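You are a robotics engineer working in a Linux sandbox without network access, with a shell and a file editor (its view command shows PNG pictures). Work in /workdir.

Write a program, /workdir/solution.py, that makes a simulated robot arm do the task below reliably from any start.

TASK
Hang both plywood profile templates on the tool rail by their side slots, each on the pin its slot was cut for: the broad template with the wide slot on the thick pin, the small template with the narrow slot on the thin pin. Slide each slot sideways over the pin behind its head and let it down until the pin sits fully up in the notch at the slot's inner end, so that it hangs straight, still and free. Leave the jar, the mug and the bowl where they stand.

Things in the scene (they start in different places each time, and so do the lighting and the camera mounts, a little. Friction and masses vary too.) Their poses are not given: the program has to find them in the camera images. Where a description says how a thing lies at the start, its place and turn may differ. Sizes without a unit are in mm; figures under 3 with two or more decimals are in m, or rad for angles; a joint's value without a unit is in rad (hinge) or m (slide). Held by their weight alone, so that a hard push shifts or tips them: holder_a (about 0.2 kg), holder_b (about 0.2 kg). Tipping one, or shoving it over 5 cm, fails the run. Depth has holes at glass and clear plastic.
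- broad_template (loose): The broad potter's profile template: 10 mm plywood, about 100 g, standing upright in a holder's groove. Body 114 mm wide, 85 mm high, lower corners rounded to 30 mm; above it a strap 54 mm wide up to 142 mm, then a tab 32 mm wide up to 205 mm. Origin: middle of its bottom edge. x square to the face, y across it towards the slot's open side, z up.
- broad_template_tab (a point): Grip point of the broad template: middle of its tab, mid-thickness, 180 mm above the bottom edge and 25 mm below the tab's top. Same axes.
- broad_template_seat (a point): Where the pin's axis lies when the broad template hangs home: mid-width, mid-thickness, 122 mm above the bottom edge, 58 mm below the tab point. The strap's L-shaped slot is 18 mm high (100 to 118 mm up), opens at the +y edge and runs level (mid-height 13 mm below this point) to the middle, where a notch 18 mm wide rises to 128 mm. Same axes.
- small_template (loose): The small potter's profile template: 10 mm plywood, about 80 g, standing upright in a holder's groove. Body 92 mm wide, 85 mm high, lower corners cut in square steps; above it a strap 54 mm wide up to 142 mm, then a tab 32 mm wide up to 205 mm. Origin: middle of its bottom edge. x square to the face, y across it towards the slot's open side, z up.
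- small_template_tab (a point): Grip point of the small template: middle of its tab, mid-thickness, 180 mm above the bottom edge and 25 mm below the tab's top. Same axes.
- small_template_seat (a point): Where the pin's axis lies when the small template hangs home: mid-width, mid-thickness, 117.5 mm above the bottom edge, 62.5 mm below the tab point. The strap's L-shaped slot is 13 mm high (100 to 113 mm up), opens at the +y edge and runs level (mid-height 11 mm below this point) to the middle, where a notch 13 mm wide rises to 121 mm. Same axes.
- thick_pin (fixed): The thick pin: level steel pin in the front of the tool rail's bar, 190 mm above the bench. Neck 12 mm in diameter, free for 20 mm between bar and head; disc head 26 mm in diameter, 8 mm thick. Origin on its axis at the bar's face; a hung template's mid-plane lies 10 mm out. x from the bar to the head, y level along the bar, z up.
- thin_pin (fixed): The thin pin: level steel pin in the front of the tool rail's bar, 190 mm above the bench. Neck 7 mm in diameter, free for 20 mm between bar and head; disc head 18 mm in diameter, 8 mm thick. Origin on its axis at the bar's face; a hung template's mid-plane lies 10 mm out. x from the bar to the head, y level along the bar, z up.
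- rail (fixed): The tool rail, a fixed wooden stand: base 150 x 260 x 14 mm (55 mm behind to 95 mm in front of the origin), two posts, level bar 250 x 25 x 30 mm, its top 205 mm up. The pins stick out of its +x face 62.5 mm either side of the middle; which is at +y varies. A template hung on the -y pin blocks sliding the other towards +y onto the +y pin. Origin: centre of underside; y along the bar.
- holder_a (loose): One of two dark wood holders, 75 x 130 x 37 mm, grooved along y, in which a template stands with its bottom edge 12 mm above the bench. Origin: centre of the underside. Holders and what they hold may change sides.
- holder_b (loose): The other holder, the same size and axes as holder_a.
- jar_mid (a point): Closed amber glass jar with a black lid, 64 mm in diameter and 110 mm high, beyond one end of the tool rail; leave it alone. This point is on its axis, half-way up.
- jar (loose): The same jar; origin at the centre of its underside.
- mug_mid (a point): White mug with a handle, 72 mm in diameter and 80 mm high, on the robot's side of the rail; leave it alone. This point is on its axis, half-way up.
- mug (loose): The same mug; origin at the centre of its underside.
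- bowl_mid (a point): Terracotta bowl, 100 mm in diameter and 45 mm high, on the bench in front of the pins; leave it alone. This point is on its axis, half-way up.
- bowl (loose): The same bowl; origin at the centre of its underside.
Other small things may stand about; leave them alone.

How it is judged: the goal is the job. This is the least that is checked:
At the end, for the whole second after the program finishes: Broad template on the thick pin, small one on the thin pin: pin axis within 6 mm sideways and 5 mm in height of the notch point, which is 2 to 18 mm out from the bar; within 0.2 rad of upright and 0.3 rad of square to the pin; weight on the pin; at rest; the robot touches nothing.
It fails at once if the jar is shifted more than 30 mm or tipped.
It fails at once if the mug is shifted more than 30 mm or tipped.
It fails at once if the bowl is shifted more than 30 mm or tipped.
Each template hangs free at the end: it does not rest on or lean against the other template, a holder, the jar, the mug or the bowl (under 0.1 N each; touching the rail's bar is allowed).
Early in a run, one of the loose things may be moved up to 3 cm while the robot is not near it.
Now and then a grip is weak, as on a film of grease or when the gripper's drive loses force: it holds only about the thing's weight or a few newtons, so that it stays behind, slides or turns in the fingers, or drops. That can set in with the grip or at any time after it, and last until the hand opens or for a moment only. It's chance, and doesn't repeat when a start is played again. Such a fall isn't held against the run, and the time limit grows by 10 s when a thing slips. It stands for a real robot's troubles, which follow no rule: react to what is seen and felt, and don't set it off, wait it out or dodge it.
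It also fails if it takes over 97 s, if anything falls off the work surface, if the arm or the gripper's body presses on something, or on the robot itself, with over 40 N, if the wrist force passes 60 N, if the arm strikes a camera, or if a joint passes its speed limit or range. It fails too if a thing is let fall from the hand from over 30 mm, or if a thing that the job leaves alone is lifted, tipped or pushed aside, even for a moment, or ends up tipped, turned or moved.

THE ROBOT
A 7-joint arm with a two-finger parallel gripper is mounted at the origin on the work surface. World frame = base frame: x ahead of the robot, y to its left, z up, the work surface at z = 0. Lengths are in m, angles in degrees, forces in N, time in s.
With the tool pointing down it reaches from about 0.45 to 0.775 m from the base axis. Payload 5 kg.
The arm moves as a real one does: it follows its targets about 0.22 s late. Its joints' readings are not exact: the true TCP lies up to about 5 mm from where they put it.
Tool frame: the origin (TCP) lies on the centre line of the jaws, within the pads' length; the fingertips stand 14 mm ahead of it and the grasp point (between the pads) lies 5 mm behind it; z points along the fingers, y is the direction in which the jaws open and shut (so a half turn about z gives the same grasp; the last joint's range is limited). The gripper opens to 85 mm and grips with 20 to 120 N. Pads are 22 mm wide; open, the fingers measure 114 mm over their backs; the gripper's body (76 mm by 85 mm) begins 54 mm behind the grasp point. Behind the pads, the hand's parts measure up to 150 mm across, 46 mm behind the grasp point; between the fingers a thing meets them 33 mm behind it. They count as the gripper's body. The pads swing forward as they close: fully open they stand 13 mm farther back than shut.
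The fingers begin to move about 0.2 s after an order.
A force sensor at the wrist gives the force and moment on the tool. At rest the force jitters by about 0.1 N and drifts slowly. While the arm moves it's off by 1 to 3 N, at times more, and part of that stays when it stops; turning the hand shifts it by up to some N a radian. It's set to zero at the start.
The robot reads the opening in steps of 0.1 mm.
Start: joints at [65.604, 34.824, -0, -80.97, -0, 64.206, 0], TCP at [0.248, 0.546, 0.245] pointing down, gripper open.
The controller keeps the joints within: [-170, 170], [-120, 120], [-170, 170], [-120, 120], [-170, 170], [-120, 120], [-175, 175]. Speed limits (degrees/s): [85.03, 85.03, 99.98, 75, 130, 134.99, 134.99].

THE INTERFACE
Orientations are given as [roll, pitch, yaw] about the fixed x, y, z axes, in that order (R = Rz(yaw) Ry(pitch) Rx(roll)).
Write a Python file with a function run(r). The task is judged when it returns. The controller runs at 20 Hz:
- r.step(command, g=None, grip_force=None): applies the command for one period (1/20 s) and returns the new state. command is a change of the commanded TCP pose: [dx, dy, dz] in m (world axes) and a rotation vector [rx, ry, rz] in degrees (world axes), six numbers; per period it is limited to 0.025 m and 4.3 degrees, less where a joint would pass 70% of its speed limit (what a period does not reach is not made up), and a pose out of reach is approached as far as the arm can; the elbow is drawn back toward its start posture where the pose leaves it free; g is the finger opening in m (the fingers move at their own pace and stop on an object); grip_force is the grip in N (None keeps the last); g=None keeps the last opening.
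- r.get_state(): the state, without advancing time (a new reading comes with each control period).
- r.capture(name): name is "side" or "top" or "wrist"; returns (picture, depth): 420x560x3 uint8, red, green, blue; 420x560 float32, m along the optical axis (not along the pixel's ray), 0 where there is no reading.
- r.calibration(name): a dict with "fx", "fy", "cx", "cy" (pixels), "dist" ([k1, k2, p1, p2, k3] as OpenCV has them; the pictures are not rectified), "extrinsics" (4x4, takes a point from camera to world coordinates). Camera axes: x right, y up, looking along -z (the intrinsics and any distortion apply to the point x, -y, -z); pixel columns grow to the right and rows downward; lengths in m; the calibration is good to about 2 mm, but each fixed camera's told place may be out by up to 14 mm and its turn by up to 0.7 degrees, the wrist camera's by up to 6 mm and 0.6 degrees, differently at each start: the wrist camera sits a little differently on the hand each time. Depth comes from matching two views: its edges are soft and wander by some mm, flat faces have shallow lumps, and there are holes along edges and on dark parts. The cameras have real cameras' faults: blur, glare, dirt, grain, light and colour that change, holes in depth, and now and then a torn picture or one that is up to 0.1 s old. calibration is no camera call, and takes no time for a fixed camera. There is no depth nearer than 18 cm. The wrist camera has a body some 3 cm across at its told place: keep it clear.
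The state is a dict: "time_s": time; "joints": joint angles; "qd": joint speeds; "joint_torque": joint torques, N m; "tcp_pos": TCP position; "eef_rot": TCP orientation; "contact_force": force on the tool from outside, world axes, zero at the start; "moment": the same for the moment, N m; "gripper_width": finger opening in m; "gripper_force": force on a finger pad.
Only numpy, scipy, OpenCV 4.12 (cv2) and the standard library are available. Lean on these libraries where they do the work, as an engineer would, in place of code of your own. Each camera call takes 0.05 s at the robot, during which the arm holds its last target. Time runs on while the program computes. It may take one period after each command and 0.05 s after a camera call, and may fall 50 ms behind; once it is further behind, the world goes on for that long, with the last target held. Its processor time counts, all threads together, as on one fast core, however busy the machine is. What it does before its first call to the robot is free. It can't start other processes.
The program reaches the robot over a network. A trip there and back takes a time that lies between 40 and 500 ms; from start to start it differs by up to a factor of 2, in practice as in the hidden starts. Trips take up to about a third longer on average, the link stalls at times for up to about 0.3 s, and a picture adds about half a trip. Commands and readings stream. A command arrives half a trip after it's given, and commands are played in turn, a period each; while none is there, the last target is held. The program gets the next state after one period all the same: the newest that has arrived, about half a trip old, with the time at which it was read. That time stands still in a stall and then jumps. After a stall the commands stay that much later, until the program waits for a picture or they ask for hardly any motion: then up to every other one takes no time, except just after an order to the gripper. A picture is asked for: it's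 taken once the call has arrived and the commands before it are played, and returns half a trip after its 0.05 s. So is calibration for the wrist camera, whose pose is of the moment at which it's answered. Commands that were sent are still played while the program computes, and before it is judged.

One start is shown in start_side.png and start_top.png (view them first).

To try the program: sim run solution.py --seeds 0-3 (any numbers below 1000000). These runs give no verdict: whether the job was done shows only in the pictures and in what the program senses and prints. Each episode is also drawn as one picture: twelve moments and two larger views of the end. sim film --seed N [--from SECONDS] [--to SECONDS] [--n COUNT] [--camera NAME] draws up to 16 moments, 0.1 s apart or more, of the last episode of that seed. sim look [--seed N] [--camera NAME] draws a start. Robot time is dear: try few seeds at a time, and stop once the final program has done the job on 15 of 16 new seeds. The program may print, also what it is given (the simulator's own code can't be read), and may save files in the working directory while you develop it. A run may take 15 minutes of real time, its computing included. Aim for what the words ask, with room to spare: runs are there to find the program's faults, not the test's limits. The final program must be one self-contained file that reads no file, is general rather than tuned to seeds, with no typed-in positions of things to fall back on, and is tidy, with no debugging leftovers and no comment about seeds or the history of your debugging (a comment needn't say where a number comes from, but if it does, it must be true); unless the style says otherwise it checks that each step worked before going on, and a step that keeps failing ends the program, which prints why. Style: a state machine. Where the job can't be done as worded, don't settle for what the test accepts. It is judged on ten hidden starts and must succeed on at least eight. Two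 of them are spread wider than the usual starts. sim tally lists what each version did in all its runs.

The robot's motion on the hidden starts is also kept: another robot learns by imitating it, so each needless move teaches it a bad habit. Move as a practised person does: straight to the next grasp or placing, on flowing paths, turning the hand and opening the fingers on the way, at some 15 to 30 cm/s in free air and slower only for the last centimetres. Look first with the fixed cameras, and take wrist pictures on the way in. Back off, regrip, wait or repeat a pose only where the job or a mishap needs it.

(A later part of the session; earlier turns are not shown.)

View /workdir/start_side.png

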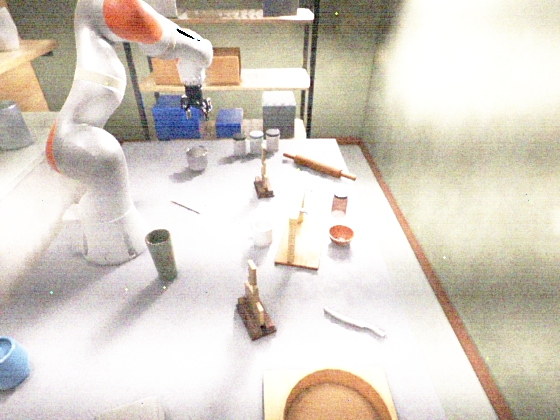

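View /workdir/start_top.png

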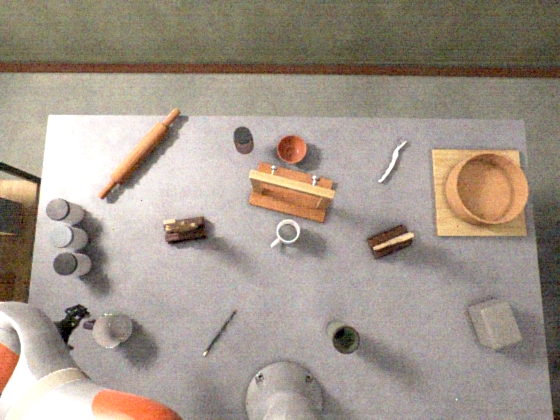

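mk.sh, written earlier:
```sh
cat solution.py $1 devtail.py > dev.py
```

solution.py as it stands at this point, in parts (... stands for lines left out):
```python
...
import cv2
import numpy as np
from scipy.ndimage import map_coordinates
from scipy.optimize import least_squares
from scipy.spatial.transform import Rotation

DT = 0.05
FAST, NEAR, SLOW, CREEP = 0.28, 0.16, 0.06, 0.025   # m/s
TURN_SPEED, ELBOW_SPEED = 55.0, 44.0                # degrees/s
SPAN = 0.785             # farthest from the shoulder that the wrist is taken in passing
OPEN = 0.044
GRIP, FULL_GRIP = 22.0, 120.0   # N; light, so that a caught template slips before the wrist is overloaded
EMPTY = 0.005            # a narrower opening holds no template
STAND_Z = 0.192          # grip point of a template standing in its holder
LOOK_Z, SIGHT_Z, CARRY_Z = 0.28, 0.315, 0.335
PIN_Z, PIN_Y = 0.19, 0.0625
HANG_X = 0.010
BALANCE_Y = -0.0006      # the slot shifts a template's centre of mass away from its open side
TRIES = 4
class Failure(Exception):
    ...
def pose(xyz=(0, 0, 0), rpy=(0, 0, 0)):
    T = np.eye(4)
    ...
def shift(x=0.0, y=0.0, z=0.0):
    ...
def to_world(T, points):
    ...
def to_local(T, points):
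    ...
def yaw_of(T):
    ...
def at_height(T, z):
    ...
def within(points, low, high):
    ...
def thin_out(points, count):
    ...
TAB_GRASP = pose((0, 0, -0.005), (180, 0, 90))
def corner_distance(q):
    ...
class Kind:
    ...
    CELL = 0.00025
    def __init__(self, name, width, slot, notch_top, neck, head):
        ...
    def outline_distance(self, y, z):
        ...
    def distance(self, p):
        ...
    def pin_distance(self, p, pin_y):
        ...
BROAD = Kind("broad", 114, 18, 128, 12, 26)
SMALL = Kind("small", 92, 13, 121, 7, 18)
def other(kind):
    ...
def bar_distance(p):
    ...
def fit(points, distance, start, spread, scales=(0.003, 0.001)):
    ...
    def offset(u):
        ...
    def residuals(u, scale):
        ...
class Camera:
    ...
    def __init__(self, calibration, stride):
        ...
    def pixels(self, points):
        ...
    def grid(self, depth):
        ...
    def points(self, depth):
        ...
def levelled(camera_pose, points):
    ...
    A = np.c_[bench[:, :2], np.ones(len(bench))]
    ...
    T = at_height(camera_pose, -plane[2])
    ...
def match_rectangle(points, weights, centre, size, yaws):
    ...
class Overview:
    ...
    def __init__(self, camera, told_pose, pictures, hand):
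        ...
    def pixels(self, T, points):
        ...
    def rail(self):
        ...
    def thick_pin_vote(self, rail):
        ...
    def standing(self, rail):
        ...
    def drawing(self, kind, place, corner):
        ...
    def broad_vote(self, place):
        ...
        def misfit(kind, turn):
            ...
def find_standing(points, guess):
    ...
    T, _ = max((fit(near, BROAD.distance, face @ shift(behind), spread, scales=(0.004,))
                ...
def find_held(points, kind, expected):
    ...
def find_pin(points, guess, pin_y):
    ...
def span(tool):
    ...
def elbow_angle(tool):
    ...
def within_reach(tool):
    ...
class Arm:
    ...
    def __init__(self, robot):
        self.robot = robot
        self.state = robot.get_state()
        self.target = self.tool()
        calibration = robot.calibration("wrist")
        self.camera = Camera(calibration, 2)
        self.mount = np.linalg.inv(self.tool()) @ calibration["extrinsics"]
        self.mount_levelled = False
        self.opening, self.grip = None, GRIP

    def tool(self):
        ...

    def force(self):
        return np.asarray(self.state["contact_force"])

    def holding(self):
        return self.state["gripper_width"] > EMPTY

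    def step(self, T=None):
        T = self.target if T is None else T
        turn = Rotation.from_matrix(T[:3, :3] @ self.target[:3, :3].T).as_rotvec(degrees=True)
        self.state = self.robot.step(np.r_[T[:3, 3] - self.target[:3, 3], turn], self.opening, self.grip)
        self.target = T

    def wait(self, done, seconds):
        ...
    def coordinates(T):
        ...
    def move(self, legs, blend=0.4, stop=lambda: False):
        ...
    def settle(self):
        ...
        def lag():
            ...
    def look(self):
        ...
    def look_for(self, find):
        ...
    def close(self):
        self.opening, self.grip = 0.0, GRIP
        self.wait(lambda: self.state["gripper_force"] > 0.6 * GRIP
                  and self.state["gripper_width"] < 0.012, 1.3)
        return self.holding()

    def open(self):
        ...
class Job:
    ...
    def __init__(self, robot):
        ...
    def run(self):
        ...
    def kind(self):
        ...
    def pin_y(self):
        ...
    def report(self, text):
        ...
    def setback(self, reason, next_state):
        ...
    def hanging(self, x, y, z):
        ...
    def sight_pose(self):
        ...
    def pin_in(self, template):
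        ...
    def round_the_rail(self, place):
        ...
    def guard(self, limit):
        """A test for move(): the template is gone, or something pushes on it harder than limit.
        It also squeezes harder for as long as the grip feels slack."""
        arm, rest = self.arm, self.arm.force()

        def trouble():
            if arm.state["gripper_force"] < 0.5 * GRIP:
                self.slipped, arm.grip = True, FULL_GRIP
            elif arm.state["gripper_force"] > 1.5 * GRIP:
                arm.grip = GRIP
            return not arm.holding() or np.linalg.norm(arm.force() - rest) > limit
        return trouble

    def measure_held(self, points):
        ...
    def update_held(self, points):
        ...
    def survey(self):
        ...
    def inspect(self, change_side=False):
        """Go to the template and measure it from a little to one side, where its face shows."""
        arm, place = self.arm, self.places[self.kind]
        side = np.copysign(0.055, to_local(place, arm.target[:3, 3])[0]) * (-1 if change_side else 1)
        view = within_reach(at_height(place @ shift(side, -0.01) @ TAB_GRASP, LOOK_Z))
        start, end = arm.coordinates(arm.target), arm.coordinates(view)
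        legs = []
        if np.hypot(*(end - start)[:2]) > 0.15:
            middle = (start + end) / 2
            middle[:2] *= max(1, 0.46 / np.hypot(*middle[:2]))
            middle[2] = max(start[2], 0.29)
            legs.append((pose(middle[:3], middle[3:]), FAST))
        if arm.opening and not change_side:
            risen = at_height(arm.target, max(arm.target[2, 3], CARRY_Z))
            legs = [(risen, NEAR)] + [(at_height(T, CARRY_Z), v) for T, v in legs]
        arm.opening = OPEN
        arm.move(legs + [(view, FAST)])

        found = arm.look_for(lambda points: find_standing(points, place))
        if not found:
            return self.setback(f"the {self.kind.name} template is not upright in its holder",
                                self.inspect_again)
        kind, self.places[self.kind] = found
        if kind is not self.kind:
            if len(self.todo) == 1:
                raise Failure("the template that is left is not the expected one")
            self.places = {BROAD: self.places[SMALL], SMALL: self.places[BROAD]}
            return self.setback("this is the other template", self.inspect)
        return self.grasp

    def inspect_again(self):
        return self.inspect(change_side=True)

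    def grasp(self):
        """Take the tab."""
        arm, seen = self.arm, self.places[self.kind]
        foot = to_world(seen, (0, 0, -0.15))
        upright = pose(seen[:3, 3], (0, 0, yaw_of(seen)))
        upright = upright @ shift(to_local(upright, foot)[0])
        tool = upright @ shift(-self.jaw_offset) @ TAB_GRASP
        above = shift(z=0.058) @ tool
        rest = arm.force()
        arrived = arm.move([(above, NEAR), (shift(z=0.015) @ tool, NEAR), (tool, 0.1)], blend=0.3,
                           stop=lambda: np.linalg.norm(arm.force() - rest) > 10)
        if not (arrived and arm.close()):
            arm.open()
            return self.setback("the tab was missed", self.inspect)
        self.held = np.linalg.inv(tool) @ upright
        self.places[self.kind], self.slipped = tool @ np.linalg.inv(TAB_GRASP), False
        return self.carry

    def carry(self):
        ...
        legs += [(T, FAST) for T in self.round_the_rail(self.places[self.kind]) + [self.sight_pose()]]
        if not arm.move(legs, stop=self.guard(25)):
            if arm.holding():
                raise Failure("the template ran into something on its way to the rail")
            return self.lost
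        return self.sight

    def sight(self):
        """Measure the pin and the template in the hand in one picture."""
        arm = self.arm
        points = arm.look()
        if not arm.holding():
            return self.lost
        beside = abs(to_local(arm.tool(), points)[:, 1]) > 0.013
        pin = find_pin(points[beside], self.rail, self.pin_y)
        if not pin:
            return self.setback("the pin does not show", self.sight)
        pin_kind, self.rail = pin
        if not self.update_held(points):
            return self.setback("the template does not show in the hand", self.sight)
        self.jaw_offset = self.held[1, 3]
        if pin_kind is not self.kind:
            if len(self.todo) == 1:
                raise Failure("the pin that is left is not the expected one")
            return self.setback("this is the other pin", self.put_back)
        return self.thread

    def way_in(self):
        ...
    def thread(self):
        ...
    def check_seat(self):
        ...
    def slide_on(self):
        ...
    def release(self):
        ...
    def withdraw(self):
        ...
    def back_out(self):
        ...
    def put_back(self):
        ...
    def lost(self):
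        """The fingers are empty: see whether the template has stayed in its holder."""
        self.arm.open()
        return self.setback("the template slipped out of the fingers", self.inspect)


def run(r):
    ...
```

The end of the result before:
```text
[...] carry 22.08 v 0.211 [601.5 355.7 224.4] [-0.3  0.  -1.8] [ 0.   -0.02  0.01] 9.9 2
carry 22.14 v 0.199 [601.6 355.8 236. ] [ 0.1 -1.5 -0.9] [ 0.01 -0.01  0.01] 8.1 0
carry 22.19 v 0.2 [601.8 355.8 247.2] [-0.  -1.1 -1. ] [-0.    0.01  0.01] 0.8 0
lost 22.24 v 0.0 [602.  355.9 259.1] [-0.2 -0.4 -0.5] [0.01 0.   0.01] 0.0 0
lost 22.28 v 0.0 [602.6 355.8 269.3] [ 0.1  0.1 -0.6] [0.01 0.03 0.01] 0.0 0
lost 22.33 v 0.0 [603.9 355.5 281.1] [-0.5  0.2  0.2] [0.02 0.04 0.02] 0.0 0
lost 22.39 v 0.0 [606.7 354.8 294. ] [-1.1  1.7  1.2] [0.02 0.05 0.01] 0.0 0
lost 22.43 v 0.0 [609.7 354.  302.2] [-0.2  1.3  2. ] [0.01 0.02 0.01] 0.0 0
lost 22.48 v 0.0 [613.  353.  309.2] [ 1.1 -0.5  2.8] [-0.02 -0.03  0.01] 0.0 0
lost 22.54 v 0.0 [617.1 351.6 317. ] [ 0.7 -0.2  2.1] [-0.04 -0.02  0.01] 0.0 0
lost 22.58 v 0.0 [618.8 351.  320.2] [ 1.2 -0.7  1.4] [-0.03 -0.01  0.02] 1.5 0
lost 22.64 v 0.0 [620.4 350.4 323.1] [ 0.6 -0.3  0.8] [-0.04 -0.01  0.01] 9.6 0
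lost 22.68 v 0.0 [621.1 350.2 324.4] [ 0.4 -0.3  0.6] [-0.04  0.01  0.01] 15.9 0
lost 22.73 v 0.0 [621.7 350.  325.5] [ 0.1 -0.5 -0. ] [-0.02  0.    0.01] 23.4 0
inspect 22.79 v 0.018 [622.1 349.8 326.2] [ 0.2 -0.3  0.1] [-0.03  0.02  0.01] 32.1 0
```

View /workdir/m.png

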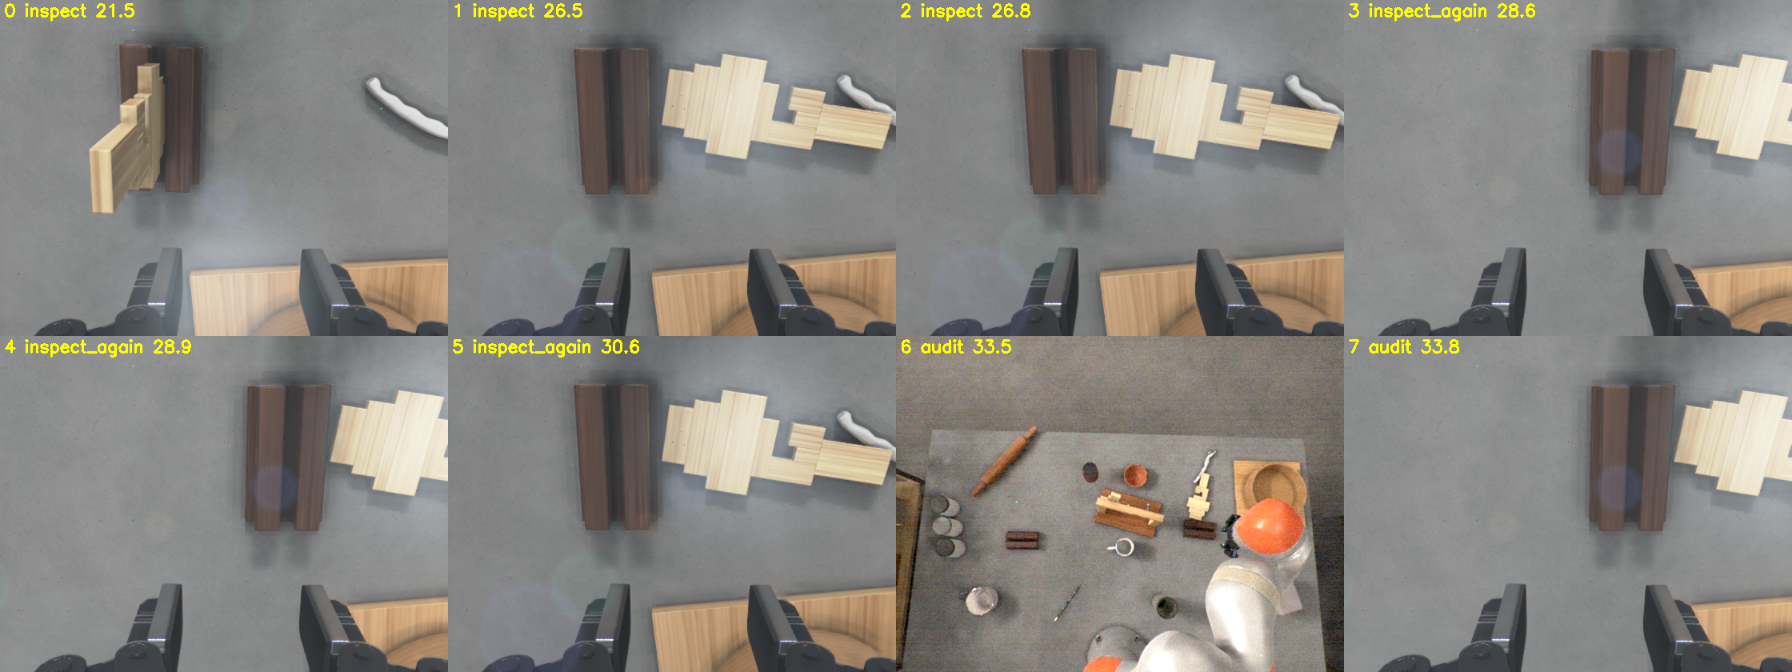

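```bash
cd /workdir; python3 - <<'E'
s=open('solution.py').read()
def rep(a,b):
    global s
    assert s.count(a)==1,a
    s=s.replace(a,b)
rep("GRIP, FULL_GRIP = 22.0, 120.0   # N; light, so that a caught template slips before the wrist is overloaded","GRIP = 22.0              # N; light, so that a template that catches gives way in the fingers")
rep("EMPTY = 0.005 ","EMPTY = 0.002 ")
rep("        self.opening, self.grip = None, GRIP\n","        self.opening = None\n")
rep("self.opening, self.grip)","self.opening, GRIP)")
rep('''    def step(self, T=None):''','''    def slack(self):
        return self.state["gripper_force"] < 0.45 * GRIP

    def step(self, T=None):''')
rep('''        self.opening, self.grip = 0.0, GRIP
        self.wait(lambda: self.state["gripper_force"] > 0.6 * GRIP
                  and self.state["gripper_width"] < 0.012, 1.3)
        return self.holding()
''','''        self.opening = 0.0
        return self.wait(lambda: not self.slack() and self.state["gripper_width"] < 0.012, 1.5) and self.holding()
''')
rep('''It also squeezes harder for as long as the grip feels slack."""''','''It also notes a grip that goes slack."""''')
rep('''            if arm.state["gripper_force"] < 0.5 * GRIP:
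                self.slipped, arm.grip = True, FULL_GRIP
            elif arm.state["gripper_force"] > 1.5 * GRIP:
                arm.grip = GRIP
''','''            self.slipped |= arm.slack()
''')
a=s.index("    def grasp(self):"); b=s.index("    def sight(self):")
s=s[:a]+'''    def reach_down(self):
        """Bring the open fingers down on either side of the tab."""
        arm, seen = self.arm, self.places[self.kind]
        upright = pose(seen[:3, 3], (0, 0, yaw_of(seen)))
        foot = to_local(upright, to_world(seen, (0, 0, -0.15)))
        self.places[self.kind] = upright @ shift(foot[0] - self.jaw_offset)
        tool = self.places[self.kind] @ TAB_GRASP
        rest = arm.force()
        if not arm.move([(shift(z=0.058) @ tool, NEAR), (shift(z=0.015) @ tool, NEAR), (tool, 0.1)],
                        blend=0.3, stop=lambda: np.linalg.norm(arm.force() - rest) > 10):
            return self.setback("the fingers bumped on the way down", self.inspect)
        return self.grip

    def grip(self):
        """Close the fingers and feel that they hold the tab."""
        arm = self.arm
        if arm.close():
            self.held, self.slipped = shift(y=self.jaw_offset) @ np.linalg.inv(TAB_GRASP), False
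            return self.carry
        touched = arm.holding()
        arm.open()
        if touched:
            return self.setback("the grip is slack", self.grip)
        return self.setback("the tab was missed", self.inspect)

    def carry(self):
        """Lift the template out of its groove and bring it in front of its pin."""
        arm, guard, start = self.arm, self.guard(25), self.arm.target
        legs = [(shift(z=0.03) @ start, 0.12), (within_reach(at_height(start, CARRY_Z)), FAST)]
        legs += [(T, FAST) for T in self.round_the_rail(self.places[self.kind]) + [self.sight_pose()]]

        def slack_in_groove():
            return arm.slack() and arm.target[2, 3] < start[2, 3] + 0.032

        if arm.move(legs, stop=lambda: guard() or slack_in_groove()):
            return self.sight
        if not arm.holding():
            return self.lost
        if slack_in_groove():
            return self.setback("the grip is slack", self.regrip)
        raise Failure("the template ran into something on its way to the rail")

    def regrip(self):
        """Go back down, so that the template stands in its groove, and let go for a new grip."""
        self.arm.move([(self.places[self.kind] @ TAB_GRASP, SLOW)], blend=0.25)
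        self.arm.open()
        return self.grip

'''+s[b:]
rep("        return self.grasp\n","        return self.reach_down\n")
rep('''        """The fingers are empty: see whether the template has stayed in its holder."""
        self.arm.open()
''','''        """The fingers are empty: over the holder, the template may have stayed in its groove."""
        from_holder = np.linalg.norm((self.arm.tool() - self.places[self.kind])[:2, 3])
        if from_holder > 0.04:
            raise Failure(f"the {self.kind.name} template has dropped; a lying one cannot be picked up")
        self.arm.opening = OPEN
''')
rep('''        if not found:
            return self.setback(f"the {self.kind.name} template is not upright in its holder",
                                self.inspect_again)
''','''        if not found:
            if change_side:
                raise Failure(f"the {self.kind.name} template does not stand in its holder")
            return self.setback("the template does not show from this side", self.inspect_again)
''')
open('solution.py','w').write(s)
E
cat > hB.py <<'E'

def _hook(job,R):
    # first lift: slack felt at once; third lift: slides some 20 mm
    st=R.step; S=dict(n=0,k=0,last='')
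    def step(c,g=None,f=None):
        if R.tag=='carry':
            if S['last']!='carry': S['n']+=1; S['k']=0
            S['k']+=1
            if S['n']==3 and S['k']<7: g=0.012
        S['last']=R.tag
        x=dict(st(c,g,f))
        if R.tag=='carry' and S['n']==1 and S['k']>6: x['gripper_force']=3.
        if R.tag=='carry' and S['n']==3 and S['k']<10: x['gripper_force']=22.
        return x
    R.step=step
E
sed -i 's/^        if R.tag in(.sight/        if R.tag in('"'"'sight/' devtail.py; sh mk.sh hB.py; sim run dev.py --seeds 3 | grep -v 'drawn\|printed'; sed -n '/^class Arm/,$p' solution.py
```

```text
seed 3: ran (30.92 s, 0.24 s of it while the program computed)
  peaks (forces smoothed over 0.04 s; joint_speed as a share of its limit): {'wrist_N': 10.95, 'joint_speed': 0.58}
      0.0 s  the broad template goes first
      4.9 s  the grip is slack
        sight held [-0.6 -0.1 -0. ] [-0.  0.  0.] F [-0.1 -0.  -1.3] slip False pin [-57.9  41.8 -66.9]
        check_seat held [-0.5 -0.   0.1] [ 0.  0. -0.] F [-1.6  0.   4.9] slip False pin [-0.1 -0.7  0. ]
     13.5 s  the broad template hangs
        sight held [ -0.7   0.3 -22.4] [-0.6  0.  -0. ] F [-0.1 -0.2 -1.2] slip True pin [-60.3  42.7 -39.7]
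     22.5 s  the template is not home yet
        check_seat held [ -0.2   0.4 -22.3] [-0.6  0.  -0. ] F [-0.1  0.1 -1. ] slip True pin [ -0.5  41.9 -11.1]
        check_seat held [ -0.6   0.5 -22.4] [-0.6  0.   0. ] F [-1.9  0.2  9.9] slip True pin [ 0.3 -0.7  0. ]
     25.2 s  the small template hangs
     26.5 s  done
        survey@0.0 inspect@0.0 reach_down@2.8 grip@4.0 carry@4.6 regrip@4.9 grip@6.0 carry@6.6 sight@8.9 thread@9.8 check_seat@12.2 release@12.8 inspect@13.5 reach_down@16.4 grip@17.5 carry@18.1 sight@20.1 thread@20.9 check_seat@21.9 slide_on@22.5 check_seat@24.1 release@24.6 withdraw@25.2
        LOWGRIP (18.45, 0.0, 'carry') (18.7583, 10.273844450712204, 'carry') 7
        AUDIT small [10.8  1.8  0.1] [-0.55  0.06  0.74] 0.97
        AUDIT broad [10.7  0.8  0.1] [0.17 0.06 0.39] 0.96
        /workdir/d/r021.pkl
1 run
class Arm:
    """Smooth tool paths, the gripper and the wrist camera."""

    def __init__(self, robot):
        self.robot = robot
        self.state = robot.get_state()
        self.target = self.tool()
        calibration = robot.calibration("wrist")
        self.camera = Camera(calibration, 2)
        self.mount = np.linalg.inv(self.tool()) @ calibration["extrinsics"]
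        self.mount_levelled = False
        self.opening = None

    def tool(self):
        return pose(self.state["tcp_pos"], self.state["eef_rot"])

    def force(self):
        return np.asarray(self.state["contact_force"])

    def holding(self):
        return self.state["gripper_width"] > EMPTY

    def slack(self):
        return self.state["gripper_force"] < 0.45 * GRIP

    def step(self, T=None):
        T = self.target if T is None else T
        turn = Rotation.from_matrix(T[:3, :3] @ self.target[:3, :3].T).as_rotvec(degrees=True)
        self.state = self.robot.step(np.r_[T[:3, 3] - self.target[:3, 3], turn], self.opening, GRIP)
        self.target = T

    def wait(self, done, seconds):
        deadline = self.state["time_s"] + seconds
        while not done() and self.state["time_s"] < deadline:
            self.step()
        return done()

    @staticmethod
    def coordinates(T):
        """Place and angles, unwrapped so that the last joint stays within its range."""
        roll, pitch, yaw = Rotation.from_matrix(T[:3, :3]).as_euler("xyz", degrees=True)
        bearing = np.degrees(np.arctan2(T[1, 3], T[0, 3]))
        return np.r_[T[:3, 3], roll % 360, pitch, bearing + (yaw - bearing + 180) % 360 - 180]

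    def move(self, legs, blend=0.4, stop=lambda: False):
        """Follow legs of (pose, speed), with corners and changes of speed rounded over blend
        seconds. Returns False if stop() cut the move short."""
        knots, times = [self.coordinates(self.target)], [0.0]
        for T, speed in legs:
            leg = np.linspace(knots[-1], self.coordinates(T), 7)
            bends = abs(np.diff([elbow_angle(pose(q[:3], q[3:])) for q in leg]))
            change = leg[1] - leg[0]
            for q, bend in zip(leg[1:], bends):
                times.append(times[-1] + max(np.linalg.norm(change[:3]) / speed, bend / ELBOW_SPEED,
                                             np.linalg.norm(change[3:]) / TURN_SPEED, 1e-4))
                knots.append(q)
        n = round(blend / DT)
        ticks = np.arange(2 - n, np.ceil(times[-1] / DT) + n) * DT
        path = [np.convolve(np.interp(ticks, times, column), np.ones(n) / n, "valid")
                for column in np.transpose(knots)]
        for q in np.transpose(path):
            self.step(pose(q[:3], q[3:]))
            if stop():
                return False
        return True

    def settle(self):
        """Wait for the arm to catch up; if it stops short, plan on from where it is."""
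        def lag():
            return np.linalg.norm(self.state["tcp_pos"] - self.target[:3, 3])

        if not self.wait(lambda: lag() < 0.0007, 0.7):
            self.wait(lambda: lag() < 0.0007 or np.max(np.abs(self.state["qd"])) < 0.25, 1.0)
            if lag() >= 0.0007:
                self.target = self.tool()

    def look(self):
        """World points from a wrist picture taken at rest."""
        self.settle()
        points = self.camera.points(self.robot.capture("wrist")[1])
        self.state = self.robot.get_state()
        if not self.mount_levelled:
            self.mount = np.linalg.inv(self.tool()) @ levelled(self.tool() @ self.mount, points)
            self.mount_levelled = True
        return to_world(self.tool() @ self.mount, points)

    def look_for(self, find):
        """The result of find(points); a picture that shows nothing is taken once more."""
        return find(self.look()) or find(self.look())

    def close(self):
        self.opening = 0.0
        return self.wait(lambda: not self.slack() and self.state["gripper_width"] < 0.012, 1.5) and self.holding()

    def open(self):
        self.opening = OPEN
        self.step()
        return self.wait(lambda: self.state["gripper_width"] > 0.018, 2.0)


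# ---------------------------------------------------------------- the job

class Job:
    """The state machine: each state does one step, checks it and returns the next state."""

    def __init__(self, robot):
        self.robot = robot
        self.arm = Arm(robot)
        self.rail = None
        self.todo = []           # kinds still to hang, the one for the +y pin first
        self.places = {}         # kind -> where that template stands
        self.held = None         # the template's pose in the tool frame
        self.slipped = False
        self.jaw_offset = 0.0    # how far beside the jaws' middle the camera sees a held template
        self.setbacks = {}

    def run(self):
        state = self.survey
        while state:
            state = state()

    @property
    def kind(self):
        return self.todo[0]

    @property
    def pin_y(self):
        return PIN_Y if len(self.todo) == 2 else -PIN_Y

    def report(self, text):
        print(f"{self.arm.state['time_s']:5.1f} s  {text}")

    def setback(self, reason, next_state):
        """Count a failed step; go on with next_state unless it keeps failing."""
        self.report(reason)
        key = (len(self.todo), reason)
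        self.setbacks[key] = self.setbacks.get(key, 0) + 1
        if self.setbacks[key] >= TRIES:
            raise Failure(f"{reason} ({TRIES} times)")
        return next_state

    def hanging(self, x, y, z):
        """Tool pose that holds the template upright and square, x out from the bar, with the
        pin's axis at (y, z) of the template."""
        return self.rail @ shift(x, self.pin_y - y, -z) @ np.linalg.inv(self.held)

    def sight_pose(self):
        return within_reach(self.hanging(0.07, self.kind.entry_y, PIN_Z - SIGHT_Z))

    def pin_in(self, template):
        """The middle of the pin's neck in the frame of a template at this pose."""
        return to_local(template, to_world(self.rail, (HANG_X, self.pin_y, 0)))

    def round_the_rail(self, place):
        """Tool poses that take a held template from above place round the end of the bar."""
        x, y, _ = to_local(self.rail, place[:3, 3])
        end = np.copysign(0.215, y)
        corners = [(x, end)] if abs(y) < abs(end) and x < 0.05 else []
        if x < 0.065:
            corners.append((0.065, end))
        return [within_reach(at_height(self.rail @ shift(*c) @ TAB_GRASP, CARRY_Z)) for c in corners]

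    def guard(self, limit):
        """A test for move(): the template is gone, or something pushes on it harder than limit.
        It also notes a grip that goes slack."""
        arm, rest = self.arm, self.arm.force()

        def trouble():
            self.slipped |= arm.slack()
            return not arm.holding() or np.linalg.norm(arm.force() - rest) > limit
        return trouble

    def measure_held(self, points):
        """Update the template's pose in the hand from a picture taken close to the rail."""
        p = to_local(self.rail, points)
        neighbour = 0.14 if len(self.todo) == 2 else PIN_Y - other(self.kind).half_width - 0.008
        behind_head = within(p, (0.002, -0.25, -0.16), (0.018, neighbour, 0.1))
        p, points = p[behind_head], points[behind_head]
        return self.update_held(points[self.kind.pin_distance(p, self.pin_y) > 0.003])

    def update_held(self, points):
        found = find_held(points, self.kind, self.arm.tool() @ self.held)
        if found:
            self.held = np.linalg.inv(self.arm.tool()) @ found[0]
            self.slipped |= found[1]
        return found

    # ---- states

    def survey(self):
        """Find the rail and the templates, and tell which is which."""
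        calibration = self.robot.calibration("top")
        camera, hand = Camera(calibration, 1), self.arm.target[:3, 3]
        pictures, layout = [self.robot.capture("top")], None
        for _ in range(TRIES):
            pictures.append(self.robot.capture("top"))
            view = Overview(camera, np.asarray(calibration["extrinsics"]), pictures[-3:], hand)
            rail = view.rail()
            places = [] if rail is None else view.standing(rail)
            if len(places) >= 2:
                thick = view.thick_pin_vote(rail)
                layout = view, rail, places[:2], thick
                if abs(thick) > 0.25:
                    break
        if not layout:
            raise Failure("the top camera does not show the rail and two templates")

        view, self.rail, places, thick = layout
        self.todo = [BROAD, SMALL] if thick > 0 else [SMALL, BROAD]
        near, far = sorted(places, key=lambda T: np.linalg.norm(T[:3, 3] - hand))
        # In doubt, go to the nearer template: it lies on the way to the other.
        if (view.broad_vote(near) - view.broad_vote(far)) * np.sign(thick) > -0.03:
            self.places = dict(zip(self.todo, (near, far)))
        else:
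            self.places = dict(zip(self.todo, (far, near)))
        self.report(f"the {self.kind.name} template goes first")
        return self.inspect

    def inspect(self, change_side=False):
        """Go to the template and measure it from a little to one side, where its face shows."""
        arm, place = self.arm, self.places[self.kind]
        side = np.copysign(0.055, to_local(place, arm.target[:3, 3])[0]) * (-1 if change_side else 1)
        view = within_reach(at_height(place @ shift(side, -0.01) @ TAB_GRASP, LOOK_Z))
        start, end = arm.coordinates(arm.target), arm.coordinates(view)
        legs = []
        if np.hypot(*(end - start)[:2]) > 0.15:
            middle = (start + end) / 2
            middle[:2] *= max(1, 0.46 / np.hypot(*middle[:2]))
            middle[2] = max(start[2], 0.29)
            legs.append((pose(middle[:3], middle[3:]), FAST))
        if arm.opening and not change_side:
            risen = at_height(arm.target, max(arm.target[2, 3], CARRY_Z))
            legs = [(risen, NEAR)] + [(at_height(T, CARRY_Z), v) for T, v in legs]
        arm.opening = OPEN
        arm.move(legs + [(view, FAST)])

        found = arm.look_for(lambda points: find_standing(points, place))
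        if not found:
            if change_side:
                raise Failure(f"the {self.kind.name} template does not stand in its holder")
            return self.setback("the template does not show from this side", self.inspect_again)
        kind, self.places[self.kind] = found
        if kind is not self.kind:
            if len(self.todo) == 1:
                raise Failure("the template that is left is not the expected one")
            self.places = {BROAD: self.places[SMALL], SMALL: self.places[BROAD]}
            return self.setback("this is the other template", self.inspect)
        return self.reach_down

    def inspect_again(self):
        return self.inspect(change_side=True)

    def reach_down(self):
        """Bring the open fingers down on either side of the tab."""
        arm, seen = self.arm, self.places[self.kind]
        upright = pose(seen[:3, 3], (0, 0, yaw_of(seen)))
        foot = to_local(upright, to_world(seen, (0, 0, -0.15)))
        self.places[self.kind] = upright @ shift(foot[0] - self.jaw_offset)
        tool = self.places[self.kind] @ TAB_GRASP
        rest = arm.force()
        if not arm.move([(shift(z=0.058) @ tool, NEAR), (shift(z=0.015) @ tool, NEAR), (tool, 0.1)],
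                        blend=0.3, stop=lambda: np.linalg.norm(arm.force() - rest) > 10):
            return self.setback("the fingers bumped on the way down", self.inspect)
        return self.grip

    def grip(self):
        """Close the fingers and feel that they hold the tab."""
        arm = self.arm
        if arm.close():
            self.held, self.slipped = shift(y=self.jaw_offset) @ np.linalg.inv(TAB_GRASP), False
            return self.carry
        touched = arm.holding()
        arm.open()
        if touched:
            return self.setback("the grip is slack", self.grip)
        return self.setback("the tab was missed", self.inspect)

    def carry(self):
        """Lift the template out of its groove and bring it in front of its pin."""
        arm, guard, start = self.arm, self.guard(25), self.arm.target
        legs = [(shift(z=0.03) @ start, 0.12), (within_reach(at_height(start, CARRY_Z)), FAST)]
        legs += [(T, FAST) for T in self.round_the_rail(self.places[self.kind]) + [self.sight_pose()]]

        def slack_in_groove():
            return arm.slack() and arm.target[2, 3] < start[2, 3] + 0.032

        if arm.move(legs, stop=lambda: guard() or slack_in_groove()):
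            return self.sight
        if not arm.holding():
            return self.lost
        if slack_in_groove():
            return self.setback("the grip is slack", self.regrip)
        raise Failure("the template ran into something on its way to the rail")

    def regrip(self):
        """Go back down, so that the template stands in its groove, and let go for a new grip."""
        self.arm.move([(self.places[self.kind] @ TAB_GRASP, SLOW)], blend=0.25)
        self.arm.open()
        return self.grip

    def sight(self):
        """Measure the pin and the template in the hand in one picture."""
        arm = self.arm
        points = arm.look()
        if not arm.holding():
            return self.lost
        beside = abs(to_local(arm.tool(), points)[:, 1]) > 0.013
        pin = find_pin(points[beside], self.rail, self.pin_y)
        if not pin:
            return self.setback("the pin does not show", self.sight)
        pin_kind, self.rail = pin
        if not self.update_held(points):
            return self.setback("the template does not show in the hand", self.sight)
        self.jaw_offset = self.held[1, 3]
        if pin_kind is not self.kind:
            if len(self.todo) == 1:
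                raise Failure("the pin that is left is not the expected one")
            return self.setback("this is the other pin", self.put_back)
        return self.thread

    def way_in(self):
        """Legs from the slot's mouth, or from within it, to the seat."""
        kind = self.kind
        return [(self.hanging(HANG_X, 0.005, kind.slot_z), SLOW),
                (self.hanging(HANG_X, BALANCE_Y, kind.slot_z), CREEP),
                (self.hanging(HANG_X, BALANCE_Y, kind.seat_z + 0.0003), CREEP)]

    def thread(self):
        """Bring the template behind the pin's head, slide the slot over the neck, let it down.
        A grip that has given way may do so again: then stop at the slot's mouth for a look."""
        kind = self.kind
        legs = [(self.hanging(0.048, kind.entry_y, kind.slot_z - 0.003), NEAR),
                (self.hanging(0.022, kind.entry_y, kind.slot_z), 0.1),
                (self.hanging(HANG_X, kind.entry_y, kind.slot_z), SLOW)]
        self.arm.move(legs if self.slipped else legs + self.way_in(), blend=0.25, stop=self.guard(7))
        return self.check_seat

    def check_seat(self):
        """See where the pin is in the template: let go only when it is up in the notch."""
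        arm, kind = self.arm, self.kind
        found = arm.look_for(self.measure_held)
        if not arm.holding():
            return self.lost
        template = arm.tool() @ self.held
        x, y, z = self.pin_in(template)
        if not found or abs(x) > 0.006:
            return self.setback("the template is not behind the pin's head", self.back_out)
        if y < -0.005 or (y < 0.027 and not kind.slot_z - 0.008 < z < kind.seat_z + 0.004):
            return self.setback("the pin has missed the slot", self.back_out)
        if abs(y) < 0.004 and z > kind.seat_z - 0.0015 and template[2, 2] > np.cos(np.radians(3)):
            return self.release
        return self.setback("the template is not home yet", self.slide_on)

    def slide_on(self):
        """Go on to the seat from where the pin has just been seen."""
        kind = self.kind
        _, y, z = self.pin_in(self.arm.tool() @ self.held)
        legs = self.way_in()
        if y < 0.004:
            legs = legs[-1:]
        elif y < 0.027:
            legs.insert(0, (self.hanging(HANG_X, y, kind.slot_z), CREEP))
        else:
            mouth = max(y, 0.031 + kind.neck_radius)
            legs[:0] = [(self.hanging(HANG_X, mouth, z), SLOW), (self.hanging(HANG_X, mouth, kind.slot_z), SLOW)]
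        self.arm.move(legs, blend=0.25, stop=self.guard(12))
        return self.check_seat

    def release(self):
        """Let go, and see that the template stays on the pin."""
        arm, kind = self.arm, self.kind
        if not arm.open():
            return self.setback("the fingers do not open", self.release)
        if not arm.look_for(self.measure_held):
            raise Failure(f"the {kind.name} template did not stay on its pin")
        _, y, z = self.pin_in(arm.tool() @ self.held)
        if np.hypot(y, z - kind.seat_z) > 0.007:
            arm.close()
            return self.setback("the template hangs off its seat", self.check_seat)
        self.report(f"the {kind.name} template hangs")
        self.todo.pop(0)
        return self.inspect if self.todo else self.withdraw

    def withdraw(self):
        """Lift the hand clear of the tab."""
        self.arm.move([(at_height(self.arm.target, CARRY_Z), NEAR)])
        self.arm.settle()
        self.report("done")
        return None

    def back_out(self):
        """Take the template off the pin the way it came, for a new start."""
        arm, kind = self.arm, self.kind
        x, y, z = self.pin_in(arm.tool() @ self.held)
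        legs = []
        if abs(x) < 0.006 and y < 0.027:
            z = kind.slot_z
            legs.append((self.hanging(HANG_X, y, z), CREEP))
        clear = max(y, kind.entry_y) + 0.004
        legs += [(self.hanging(HANG_X - x, clear, z), SLOW), (self.hanging(0.05, clear, z), SLOW),
                 (self.sight_pose(), NEAR)]
        if not arm.move(legs, blend=0.25, stop=self.guard(30)) and arm.holding():
            return self.setback("the template is caught on the pin", self.check_seat)
        return self.sight

    def put_back(self):
        """The other template has to go first: return this one to its groove."""
        arm, place = self.arm, self.places[self.kind]
        tool = place @ shift(self.held[1, 3]) @ np.linalg.inv(self.held)
        legs = [(T, FAST) for T in self.round_the_rail(place)[::-1] + [at_height(tool, CARRY_Z)]]
        legs += [(shift(z=0.04) @ tool, NEAR), (shift(z=0.001) @ tool, CREEP)]
        if not arm.move(legs, stop=self.guard(8)):
            if arm.holding():
                raise Failure("the template does not go back into its groove")
            return self.lost
        arm.settle()
        arm.open()
        self.todo.reverse()
        return self.inspect

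    def lost(self):
        """The fingers are empty: over the holder, the template may have stayed in its groove."""
        from_holder = np.linalg.norm((self.arm.tool() - self.places[self.kind])[:2, 3])
        if from_holder > 0.04:
            raise Failure(f"the {self.kind.name} template has dropped; a lying one cannot be picked up")
        self.arm.opening = OPEN
        return self.setback("the template slipped out of the fingers", self.inspect)


def run(r):
    try:
        Job(r).run()
    except Failure as failure:
        print(f"Stopped: {failure}")
```

```bash
cd /workdir; cat > t11.py <<'E'
from solution import *
import solution as S,pickle,glob,sys
L=[];f0=S.fit
def f(*a,**k):
    o=f0(*a,**k); L.append((len(a[0]),round(float(o[1]),2))); return o
S.fit=f
for fn in sorted(glob.glob('d/r*.pkl'))[int(sys.argv[1]):]:
    g=pickle.load(open(fn,'rb')); tr=g['trace']; cam=Camera(g['cal']['wrist'],2); J=np.array([x['joints'] for c,_,x,t in g['steps'] if t!='audit'])
    pl=tr[-1][5]; r=tr[-1][2]
    print(fn[2:6],'q7',J[:,6].min().round(),'q4',J[:,3].min().round(),J[:,3].max().round(),'rail',r[:2,3].round(2),round(yaw_of(r)),[(T[:2,3].round(2).tolist(),round(yaw_of(T)),round(np.degrees(np.arctan2(T[1,3],T[0,3])))) for T in sorted(pl.values(),key=lambda T:T[1,3])])
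    n=0;o=[]
    for t in tr:
        if t[0] in('sight','check_seat','release'):
            _,tag,im,d,s=g['shots'][t[7]]; tool=pose(s['tcp_pos'],s['eef_rot']); P=to_world(tool@t[6],cam.points(d)); k={'broad':BROAD,'small':SMALL}[t[4]]; py=PIN_Y if n==0 else -PIN_Y; L.clear()
            if t[0]=='sight': find_pin(P[abs(to_local(tool,P)[:,1])>.013],t[2],py); o.append('pin%s/%s'%(L[1],L[2][1])); L.clear(); find_held(P,k,tool@t[3])
            else:
                j=Job.__new__(Job); j.rail=t[2]; j.todo=[k,other(k)][:2-n]; j.update_held=lambda p:find_held(p,k,tool@t[3]); j.measure_held(P)
            o.append(str(L[:2])[1:-1]); n+=t[0]=='release'
    print('      ',' '.join(o))
E
python3 t11.py 0
```

```text
r000 q7 -132.0 q4 -106.0 -56.0 rail [0.53 0.06] -16 [([0.47, -0.41], -2, -41), ([0.39, 0.36], 11, 43)]
       pin(260, 0.8)/0.99 (373, 0.98) (440, 0.97) (494, 0.96) pin(460, 0.99)/0.79 (562, 0.98) (600, 0.98) (580, 0.98)
r001 q7 -118.0 q4 -105.0 -40.0 rail [ 0.61 -0.04] 16 [([0.54, -0.33], -16, -31), ([0.55, 0.33], -21, 31)]
       pin(480, 0.98)/0.82 (579, 0.96) (618, 0.96) (613, 0.97) pin(287, 0.77)/0.99 (425, 0.97), (425, 0.97) (420, 0.98) (492, 0.91)
r002 q7 -101.0 q4 -111.0 -34.0 rail [ 0.64 -0.11] -14 [([0.41, -0.39], -40, -43), ([0.53, 0.26], 17, 26)]
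       pin(282, 0.68)/0.99 (422, 0.97) (433, 0.96) (480, 0.98) pin(489, 0.99)/0.81 (593, 0.97) (599, 0.97) (595, 0.97)
r003 q7 -154.0 q4 -91.0 -68.0 rail [0.54 0.01] 3 [([0.48, -0.29], 33, -31), ([0.51, 0.36], 29, 35)]
       pin(493, 1.0)/0.83 (570, 0.98) (585, 0.96) (582, 0.97) pin(320, 0.76)/0.99 (426, 0.96) (423, 0.98) (429, 0.97)
r004 q7 -136.0 q4 -94.0 -37.0 rail [ 0.64 -0.04] -8 [([0.56, -0.34], 14, -32), ([0.51, 0.27], 4, 27)]
       pin(491, 1.0)/0.81 (579, 0.97) (574, 0.95) (598, 0.97) pin(282, 0.75)/1.0 (431, 0.97) (450, 0.96) (452, 0.97)
r005 q7 -117.0 q4 -86.0 -50.0 rail [ 0.58 -0.04] -15 [([0.52, -0.34], -7, -34), ([0.46, 0.4], -1, 40)]
       pin(493, 1.0)/0.82 (614, 0.97) (588, 0.98) (618, 0.96) pin(293, 0.77)/0.99 (449, 0.97) (453, 0.97) (431, 0.97)
r006 q7 -101.0 q4 -111.0 -34.0 rail [ 0.64 -0.11] -14 [([0.41, -0.39], -40, -43), ([0.53, 0.26], 17, 26)]
       pin(284, 0.8)/0.98 (434, 0.97) (433, 0.95) (478, 0.97) pin(483, 1.0)/0.84 (594, 0.96) (589, 0.96) (602, 0.99)
r007 q7 -140.0 q4 -91.0 -70.0 rail [ 0.53 -0.08] -8 [([0.47, -0.37], 11, -38), ([0.48, 0.35], 22, 36)]
       pin(498, 1.0)/0.77 (597, 0.96) (608, 0.97) (620, 0.95) pin(294, 0.61)/0.99 (437, 0.96) (434, 0.97) (457, 0.97)
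r008 q7 -117.0 q4 -90.0 -38.0 rail [ 0.64 -0.08] -12 [([0.57, -0.39], -7, -34), ([0.57, 0.23], -30, 22)]
       pin(297, 0.69)/0.98 (420, 0.96) (446, 0.97) (490, 0.97) pin(530, 1.0)/0.84 (577, 0.97) (603, 0.97) (568, 0.96)
r009 q7 -122.0 q4 -95.0 -61.0 rail [0.53 0.03] -16 [([0.45, -0.32], -5, -36), ([0.51, 0.29], -10, 30)]
       pin(274, 0.62)/1.0 (451, 0.97) (452, 0.97) (472, 0.97) pin(472, 0.99)/0.83 (584, 0.96) (589, 0.97) (584, 0.96)
r010 q7 -121.0 q4 -104.0 -35.0 rail [0.62 0.01] -12 [([0.57, -0.26], 4, -25), ([0.52, 0.28], -4, 29)]
       pin(262, 0.79)/1.0 (444, 0.97) (445, 0.96) (485, 0.96) pin(512, 0.99)/0.81 (571, 0.96) (582, 0.97) (598, 0.97)
r011 q7 -145.0 q4 -111.0 -42.0 rail [0.62 0.03] 12 [([0.39, -0.43], -2, -48), ([0.47, 0.28], 27, 31)]
       pin(470, 1.0)/0.8 (602, 0.96) (606, 0.97) (609, 0.96) pin(284, 0.62)/0.99 (442, 0.97) (479, 0.97) (454, 0.97)
r012 q7 -92.0 q4 -88.0 -40.0 rail [0.57 0.06] -16 [([0.49, -0.44], -49, -42), ([0.48, 0.45], 17, 44)]
       pin(302, 0.66)/1.0 (452, 0.97) (440, 0.96) (449, 0.97) pin(554, 0.99)/0.77 (566, 0.97) (598, 0.97) (619, 0.98)
r013 q7 -112.0 q4 -115.0 -75.0 rail [ 0.49 -0.1 ] -6 [([0.43, -0.4], -35, -43), ([0.4, 0.22], 26, 28)]
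       pin(317, 0.66)/1.0 (423, 0.97) (427, 0.96) (437, 0.97) pin(544, 1.0)/0.77 (581, 0.98) (593, 0.97) (580, 0.97)
r014 q7 -169.0 q4 -105.0 -70.0 rail [ 0.54 -0.  ] -6 [([0.44, -0.42], 31, -44), ([0.44, 0.32], -26, 36)]
       pin(293, 0.66)/1.0 (457, 0.95) (458, 0.97) (481, 0.96) pin(531, 0.99)/0.84 (629, 0.97) (609, 0.98) (589, 0.97)
r015 q7 -140.0 q4 -81.0 -29.0 rail [ 0.62 -0.04] -16 [([0.55, -0.35], 18, -32), ([0.55, 0.4], 13, 36)]
       pin(276, 0.79)/0.99 (422, 0.97) (442, 0.97) (438, 0.97) pin(537, 0.99)/0.8 (590, 0.98) (587, 0.98) (593, 0.98)
r016 q7 -142.0 q4 -93.0 -29.0 rail [0.65 0.12] -15 [([0.48, -0.28], 19, -31), ([0.6, 0.36], 10, 31)]
       pin(507, 1.0)/0.78 (589, 0.96) (605, 0.96) (587, 0.97) pin(303, 0.74)/1.0 (580, 0.73), (580, 0.96) (448, 0.96) (602, 0.96) (554, 0.97)
r017 q7 -142.0 q4 -93.0 -38.0 rail [0.65 0.12] -15 [([0.48, -0.28], 20, -31), ([0.6, 0.36], 10, 31)]
       pin(438, 0.99)/0.76 (610, 0.97) (595, 0.97) (600, 0.96) pin(249, 0.68)/1.0 (436, 0.96) (445, 0.97) (469, 0.96)
r018 q7 -127.0 q4 -105.0 -50.0 rail [ 0.58 -0.04] -15 [([0.52, -0.34], -8, -33), ([0.46, 0.4], -1, 41)]
       pin(437, 1.0)/0.82 (443, 0.97) pin(414, 0.99)/0.78 (608, 0.97) (636, 0.96) (615, 0.96) pin(248, 0.76)/0.99 (464, 0.96) (459, 0.96) (445, 0.97)
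r019 q7 -121.0 q4 -84.0 -48.0 rail [ 0.58 -0.04] -15 [([0.52, -0.34], -6, -33), ([0.46, 0.39], -2, 40)]
       pin(422, 1.0)/0.82 (608, 0.97) (626, 0.96) (574, 0.97)
r020 q7 -118.0 q4 -85.0 -48.0 rail [ 0.58 -0.04] -15 [([0.52, -0.34], -6, -33), ([0.46, 0.4], -1, 40)]
       pin(411, 1.0)/0.81 (597, 0.97) (332, 0.79), (332, 0.98) (509, 0.98) (510, 0.99) pin(240, 0.77)/0.97 (457, 0.97) (282, 0.72), (282, 0.97) (282, 0.97) (272, 0.97)
r021 q7 -154.0 q4 -91.0 -67.0 rail [0.54 0.01] 3 [([0.48, -0.29], 32, -31), ([0.51, 0.36], 29, 35)]
       pin(436, 1.0)/0.8 (586, 0.96) (581, 0.98) (594, 0.96) pin(276, 0.75)/1.0 (640, 0.51), (640, 0.99) (581, 0.95) (643, 0.98) (635, 0.98)
```

```bash
cd /workdir; python3 - <<'E'
s=open('solution.py').read()
def rep(a,b):
    global s
    assert s.count(a)==1,a
    s=s.replace(a,b)
rep('''        """Place and angles, unwrapped so that the last joint stays within its range."""''','''        """Place and angles, with the yaw unwrapped and cut off to suit the last joint's range.
        Where that leaves the jaws askew of a tab, closing them turns the template in line."""''')
rep('''        return np.r_[T[:3, 3], roll % 360, pitch, bearing + (yaw - bearing + 180) % 360 - 180]''','''        twist = min((yaw - bearing + 165) % 360 - 165, MAX_TWIST)
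        return np.r_[T[:3, 3], roll % 360, pitch, bearing + twist]''')
rep("SPAN = 0.785 ","MAX_TWIST = 170.0        # degrees\nSPAN = 0.785 ")
a=s.index("    def settle(self):"); b=s.index("        if not self.mount_levelled:")
s=s[:a]+'''    def arrived(self):
        return np.linalg.norm(self.state["tcp_pos"] - self.target[:3, 3]) < 0.0007

    def still(self):
        return np.max(np.abs(self.state["qd"])) < 0.3

    def settle(self):
        if not self.wait(self.arrived, 0.7):
            self.wait(lambda: self.arrived() or self.still(), 2.0)

    def look(self):
        """World points from a wrist picture taken at rest."""
        self.settle()
        points = self.camera.points(self.robot.capture("wrist")[1])
        self.state = self.robot.get_state()
        if self.still() and not self.arrived():    # it has stopped short: plan on from there
            self.target = self.tool()
'''+s[b:]
rep('''"the pin does not show", self.sight)''','''"the pin does not show", self.sight_again)''')
rep('''    def way_in(self):''','''    def sight_again(self):
        """Step away from the bar, out of the template's depth shadow and any glare."""
        away = self.rail[:3, :3] @ (0.012, 0.008, 0)
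        self.arm.move([(within_reach(shift(*away) @ self.arm.target), SLOW)])
        return self.sight

    def way_in(self):''')
rep("legs = [(self.hanging(0.048, kind.entry_y, kind.slot_z - 0.003), NEAR),","legs = [(within_reach(self.hanging(0.048, kind.entry_y, kind.slot_z - 0.003)), NEAR),")
rep('''        return self.wait(lambda: not self.slack() and self.state["gripper_width"] < 0.012, 1.5) and self.holding()''','''        firm = self.wait(lambda: not self.slack() and self.state["gripper_width"] < 0.012, 1.5)
        return firm and self.holding()''')
open('solution.py','w').write(s)
E
cat > hT.py <<'E'

def _hook(job,R):
    global MAX_TWIST; MAX_TWIST=148.
E
cat > hE.py <<'E'

def _hook(job,R):
    # hidden error: first template threads 22 mm too low (pin meets the tab), pin unseen once
    th=job.thread; seen=set()
    def thread():
        n=len(job.todo)
        if n not in seen:
            seen.add(n)
            if n==2: job.held=job.held@shift(z=0.025)
            else: job.held=job.held@shift(x=-0.010)
        return th()
    job.thread=thread
    global find_pin; fp=find_pin; c=[0]
    def find_pin(*a):
        c[0]+=1
        return None if c[0]==1 else fp(*a)
E
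F='drawn\|printed'; sh mk.sh hT.py; sim run dev.py --seeds 17 | grep -v $F;  sh mk.sh hE.py; sim run dev.py --seeds 16 | grep -v $F
```

```text
seed 17: ran (30.28 s, 0.1 s of it while the program computed)
  peaks (forces smoothed over 0.04 s; joint_speed as a share of its limit): {'wrist_N': 9.73, 'joint_speed': 0.39}
      0.0 s  the small template goes first
        sight held [-2.   0.6 -0.1] [ 0.  0. -0.] F [-0.4  0.1 -0.2] slip False pin [-48.   31.5 -62.1]
        check_seat held [-2.1  0.7 -0.2] [ 0.  0. -0.] F [-1.9 -0.3  9.3] slip False pin [-0.  -0.7  0. ]
     12.0 s  the small template hangs
        sight held [-2.1 -1.3 -1. ] [-0.  0.  0.] F [-0.3  0.  -0.8] slip False pin [-59.9  46.9 -65.9]
        check_seat held [-1.8 -1.5 -1. ] [-0.  0.  0.] F [-0.6  0.3  2.3] slip False pin [-0.4 -0.3  0.3]
     24.3 s  the broad template hangs
     25.7 s  done
        survey@0.0 inspect@0.0 reach_down@2.9 grip@4.1 carry@4.7 sight@7.2 thread@8.3 check_seat@10.6 release@11.2 inspect@12.0 reach_down@15.5 grip@16.6 carry@17.2 sight@19.5 thread@20.4 check_seat@22.9 release@23.5 withdraw@24.3
        AUDIT broad [10.8 -0.6  0.3] [-0.07 -0.22 -0.76] 0.97
        AUDIT small [11.5  0.9  0.3] [-0.   -0.28  0.81] 0.98
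        /workdir/d/r022.pkl
1 run
seed 16: ran (54.61 s, 0.42 s of it while the program computed)
  peaks (forces smoothed over 0.04 s; joint_speed as a share of its limit): {'wrist_N': 27.66, 'joint_speed': 0.46}
      0.0 s  the small template goes first
      7.6 s  the grip is slack
     12.6 s  the pin does not show
        sight held [-0.  0.  0.] [0. 0. 0.] F [-0.   0.1 -0.9] slip False pin [-60.   42.  -62.5]
        sight held [-2.6  0.2  0.3] [ 0.  0. -0.] F [ 0.3 -0.2 -0.9] slip False pin [-59.   28.8 -63.1]
     18.6 s  the template is not home yet
        check_seat held [-2.7 -7.2  1.4] [-20.7   0.    0. ] F [ -0.5 -10.3   5.5] slip True pin [-0.  31.7 21.2]
     22.1 s  the template is not home yet
        check_seat held [-3.5 -6.2  1.3] [-20.7   0.    0. ] F [ 0.4  0.2 -1. ] slip True pin [ 1.  32.8  4.9]
        check_seat held [-2.9 -6.2  1.2] [-20.7   0.    0. ] F [ 0.1 -0.1 -1. ] slip True pin [-0.6 -0.6  0.4]
     25.2 s  the small template hangs
        sight held [-3.1  0.2 -0.5] [-0.  0.  0.] F [-0.   0.1 -1.4] slip False pin [-60.2  45.3 -66.5]
     39.5 s  the template is not behind the pin's head
        check_seat held [-13.1   0.2  -0.5] [-0.  0.  0.] F [-0.  -7.8  7.5] slip False pin [ -0.4  12.9 -13.4]
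        sight held [-7.   0.9  3. ] [-19.4   0.    0. ] F [ 0.  -0.3 -1.2] slip True pin [-66.1  85.7 -48. ]
     44.2 s  the template is not home yet
        check_seat held [-4.4  0.4  2.7] [-19.4   0.    0. ] F [ 0.3  0.2 -1.5] slip True pin [ -2.6  46.3 -12.5]
        check_seat held [-3.2 -0.4  3.5] [-19.4   0.    0. ] F [-5.  -1.  23.1] slip True pin [-1.2  0.5 -0.9]
     47.7 s  the broad template hangs
     49.5 s  done
        survey@0.0 inspect@0.0 reach_down@5.5 grip@6.7 carry@7.3 regrip@7.6 grip@8.6 carry@9.2 sight@11.7 sight_again@12.6 sight@13.2 thread@13.9 check_seat@15.6 slide_on@18.6 check_seat@19.3 slide_on@22.1 check_seat@23.8 release@24.5 inspect@25.2 reach_down@28.1 grip@29.2 carry@29.8 sight@32.8 thread@33.6 check_seat@35.1 back_out@39.5 sight@41.4 thread@42.3 check_seat@43.5 slide_on@44.2 check_seat@45.9 release@47.0 withdraw@47.7
        LOWGRIP (7.6333, 9.807947874069214, 'carry') (7.6333, 9.807947874069214, 'carry') 1
        AUDIT broad [13.5 -1.2 -0.1] [ 1.46  0.1  -0.14] 0.98
        AUDIT small [11.8  1.2 -0.2] [-0.32 -0.14  0.09] 0.98
        /workdir/d/r023.pkl
1 run
```

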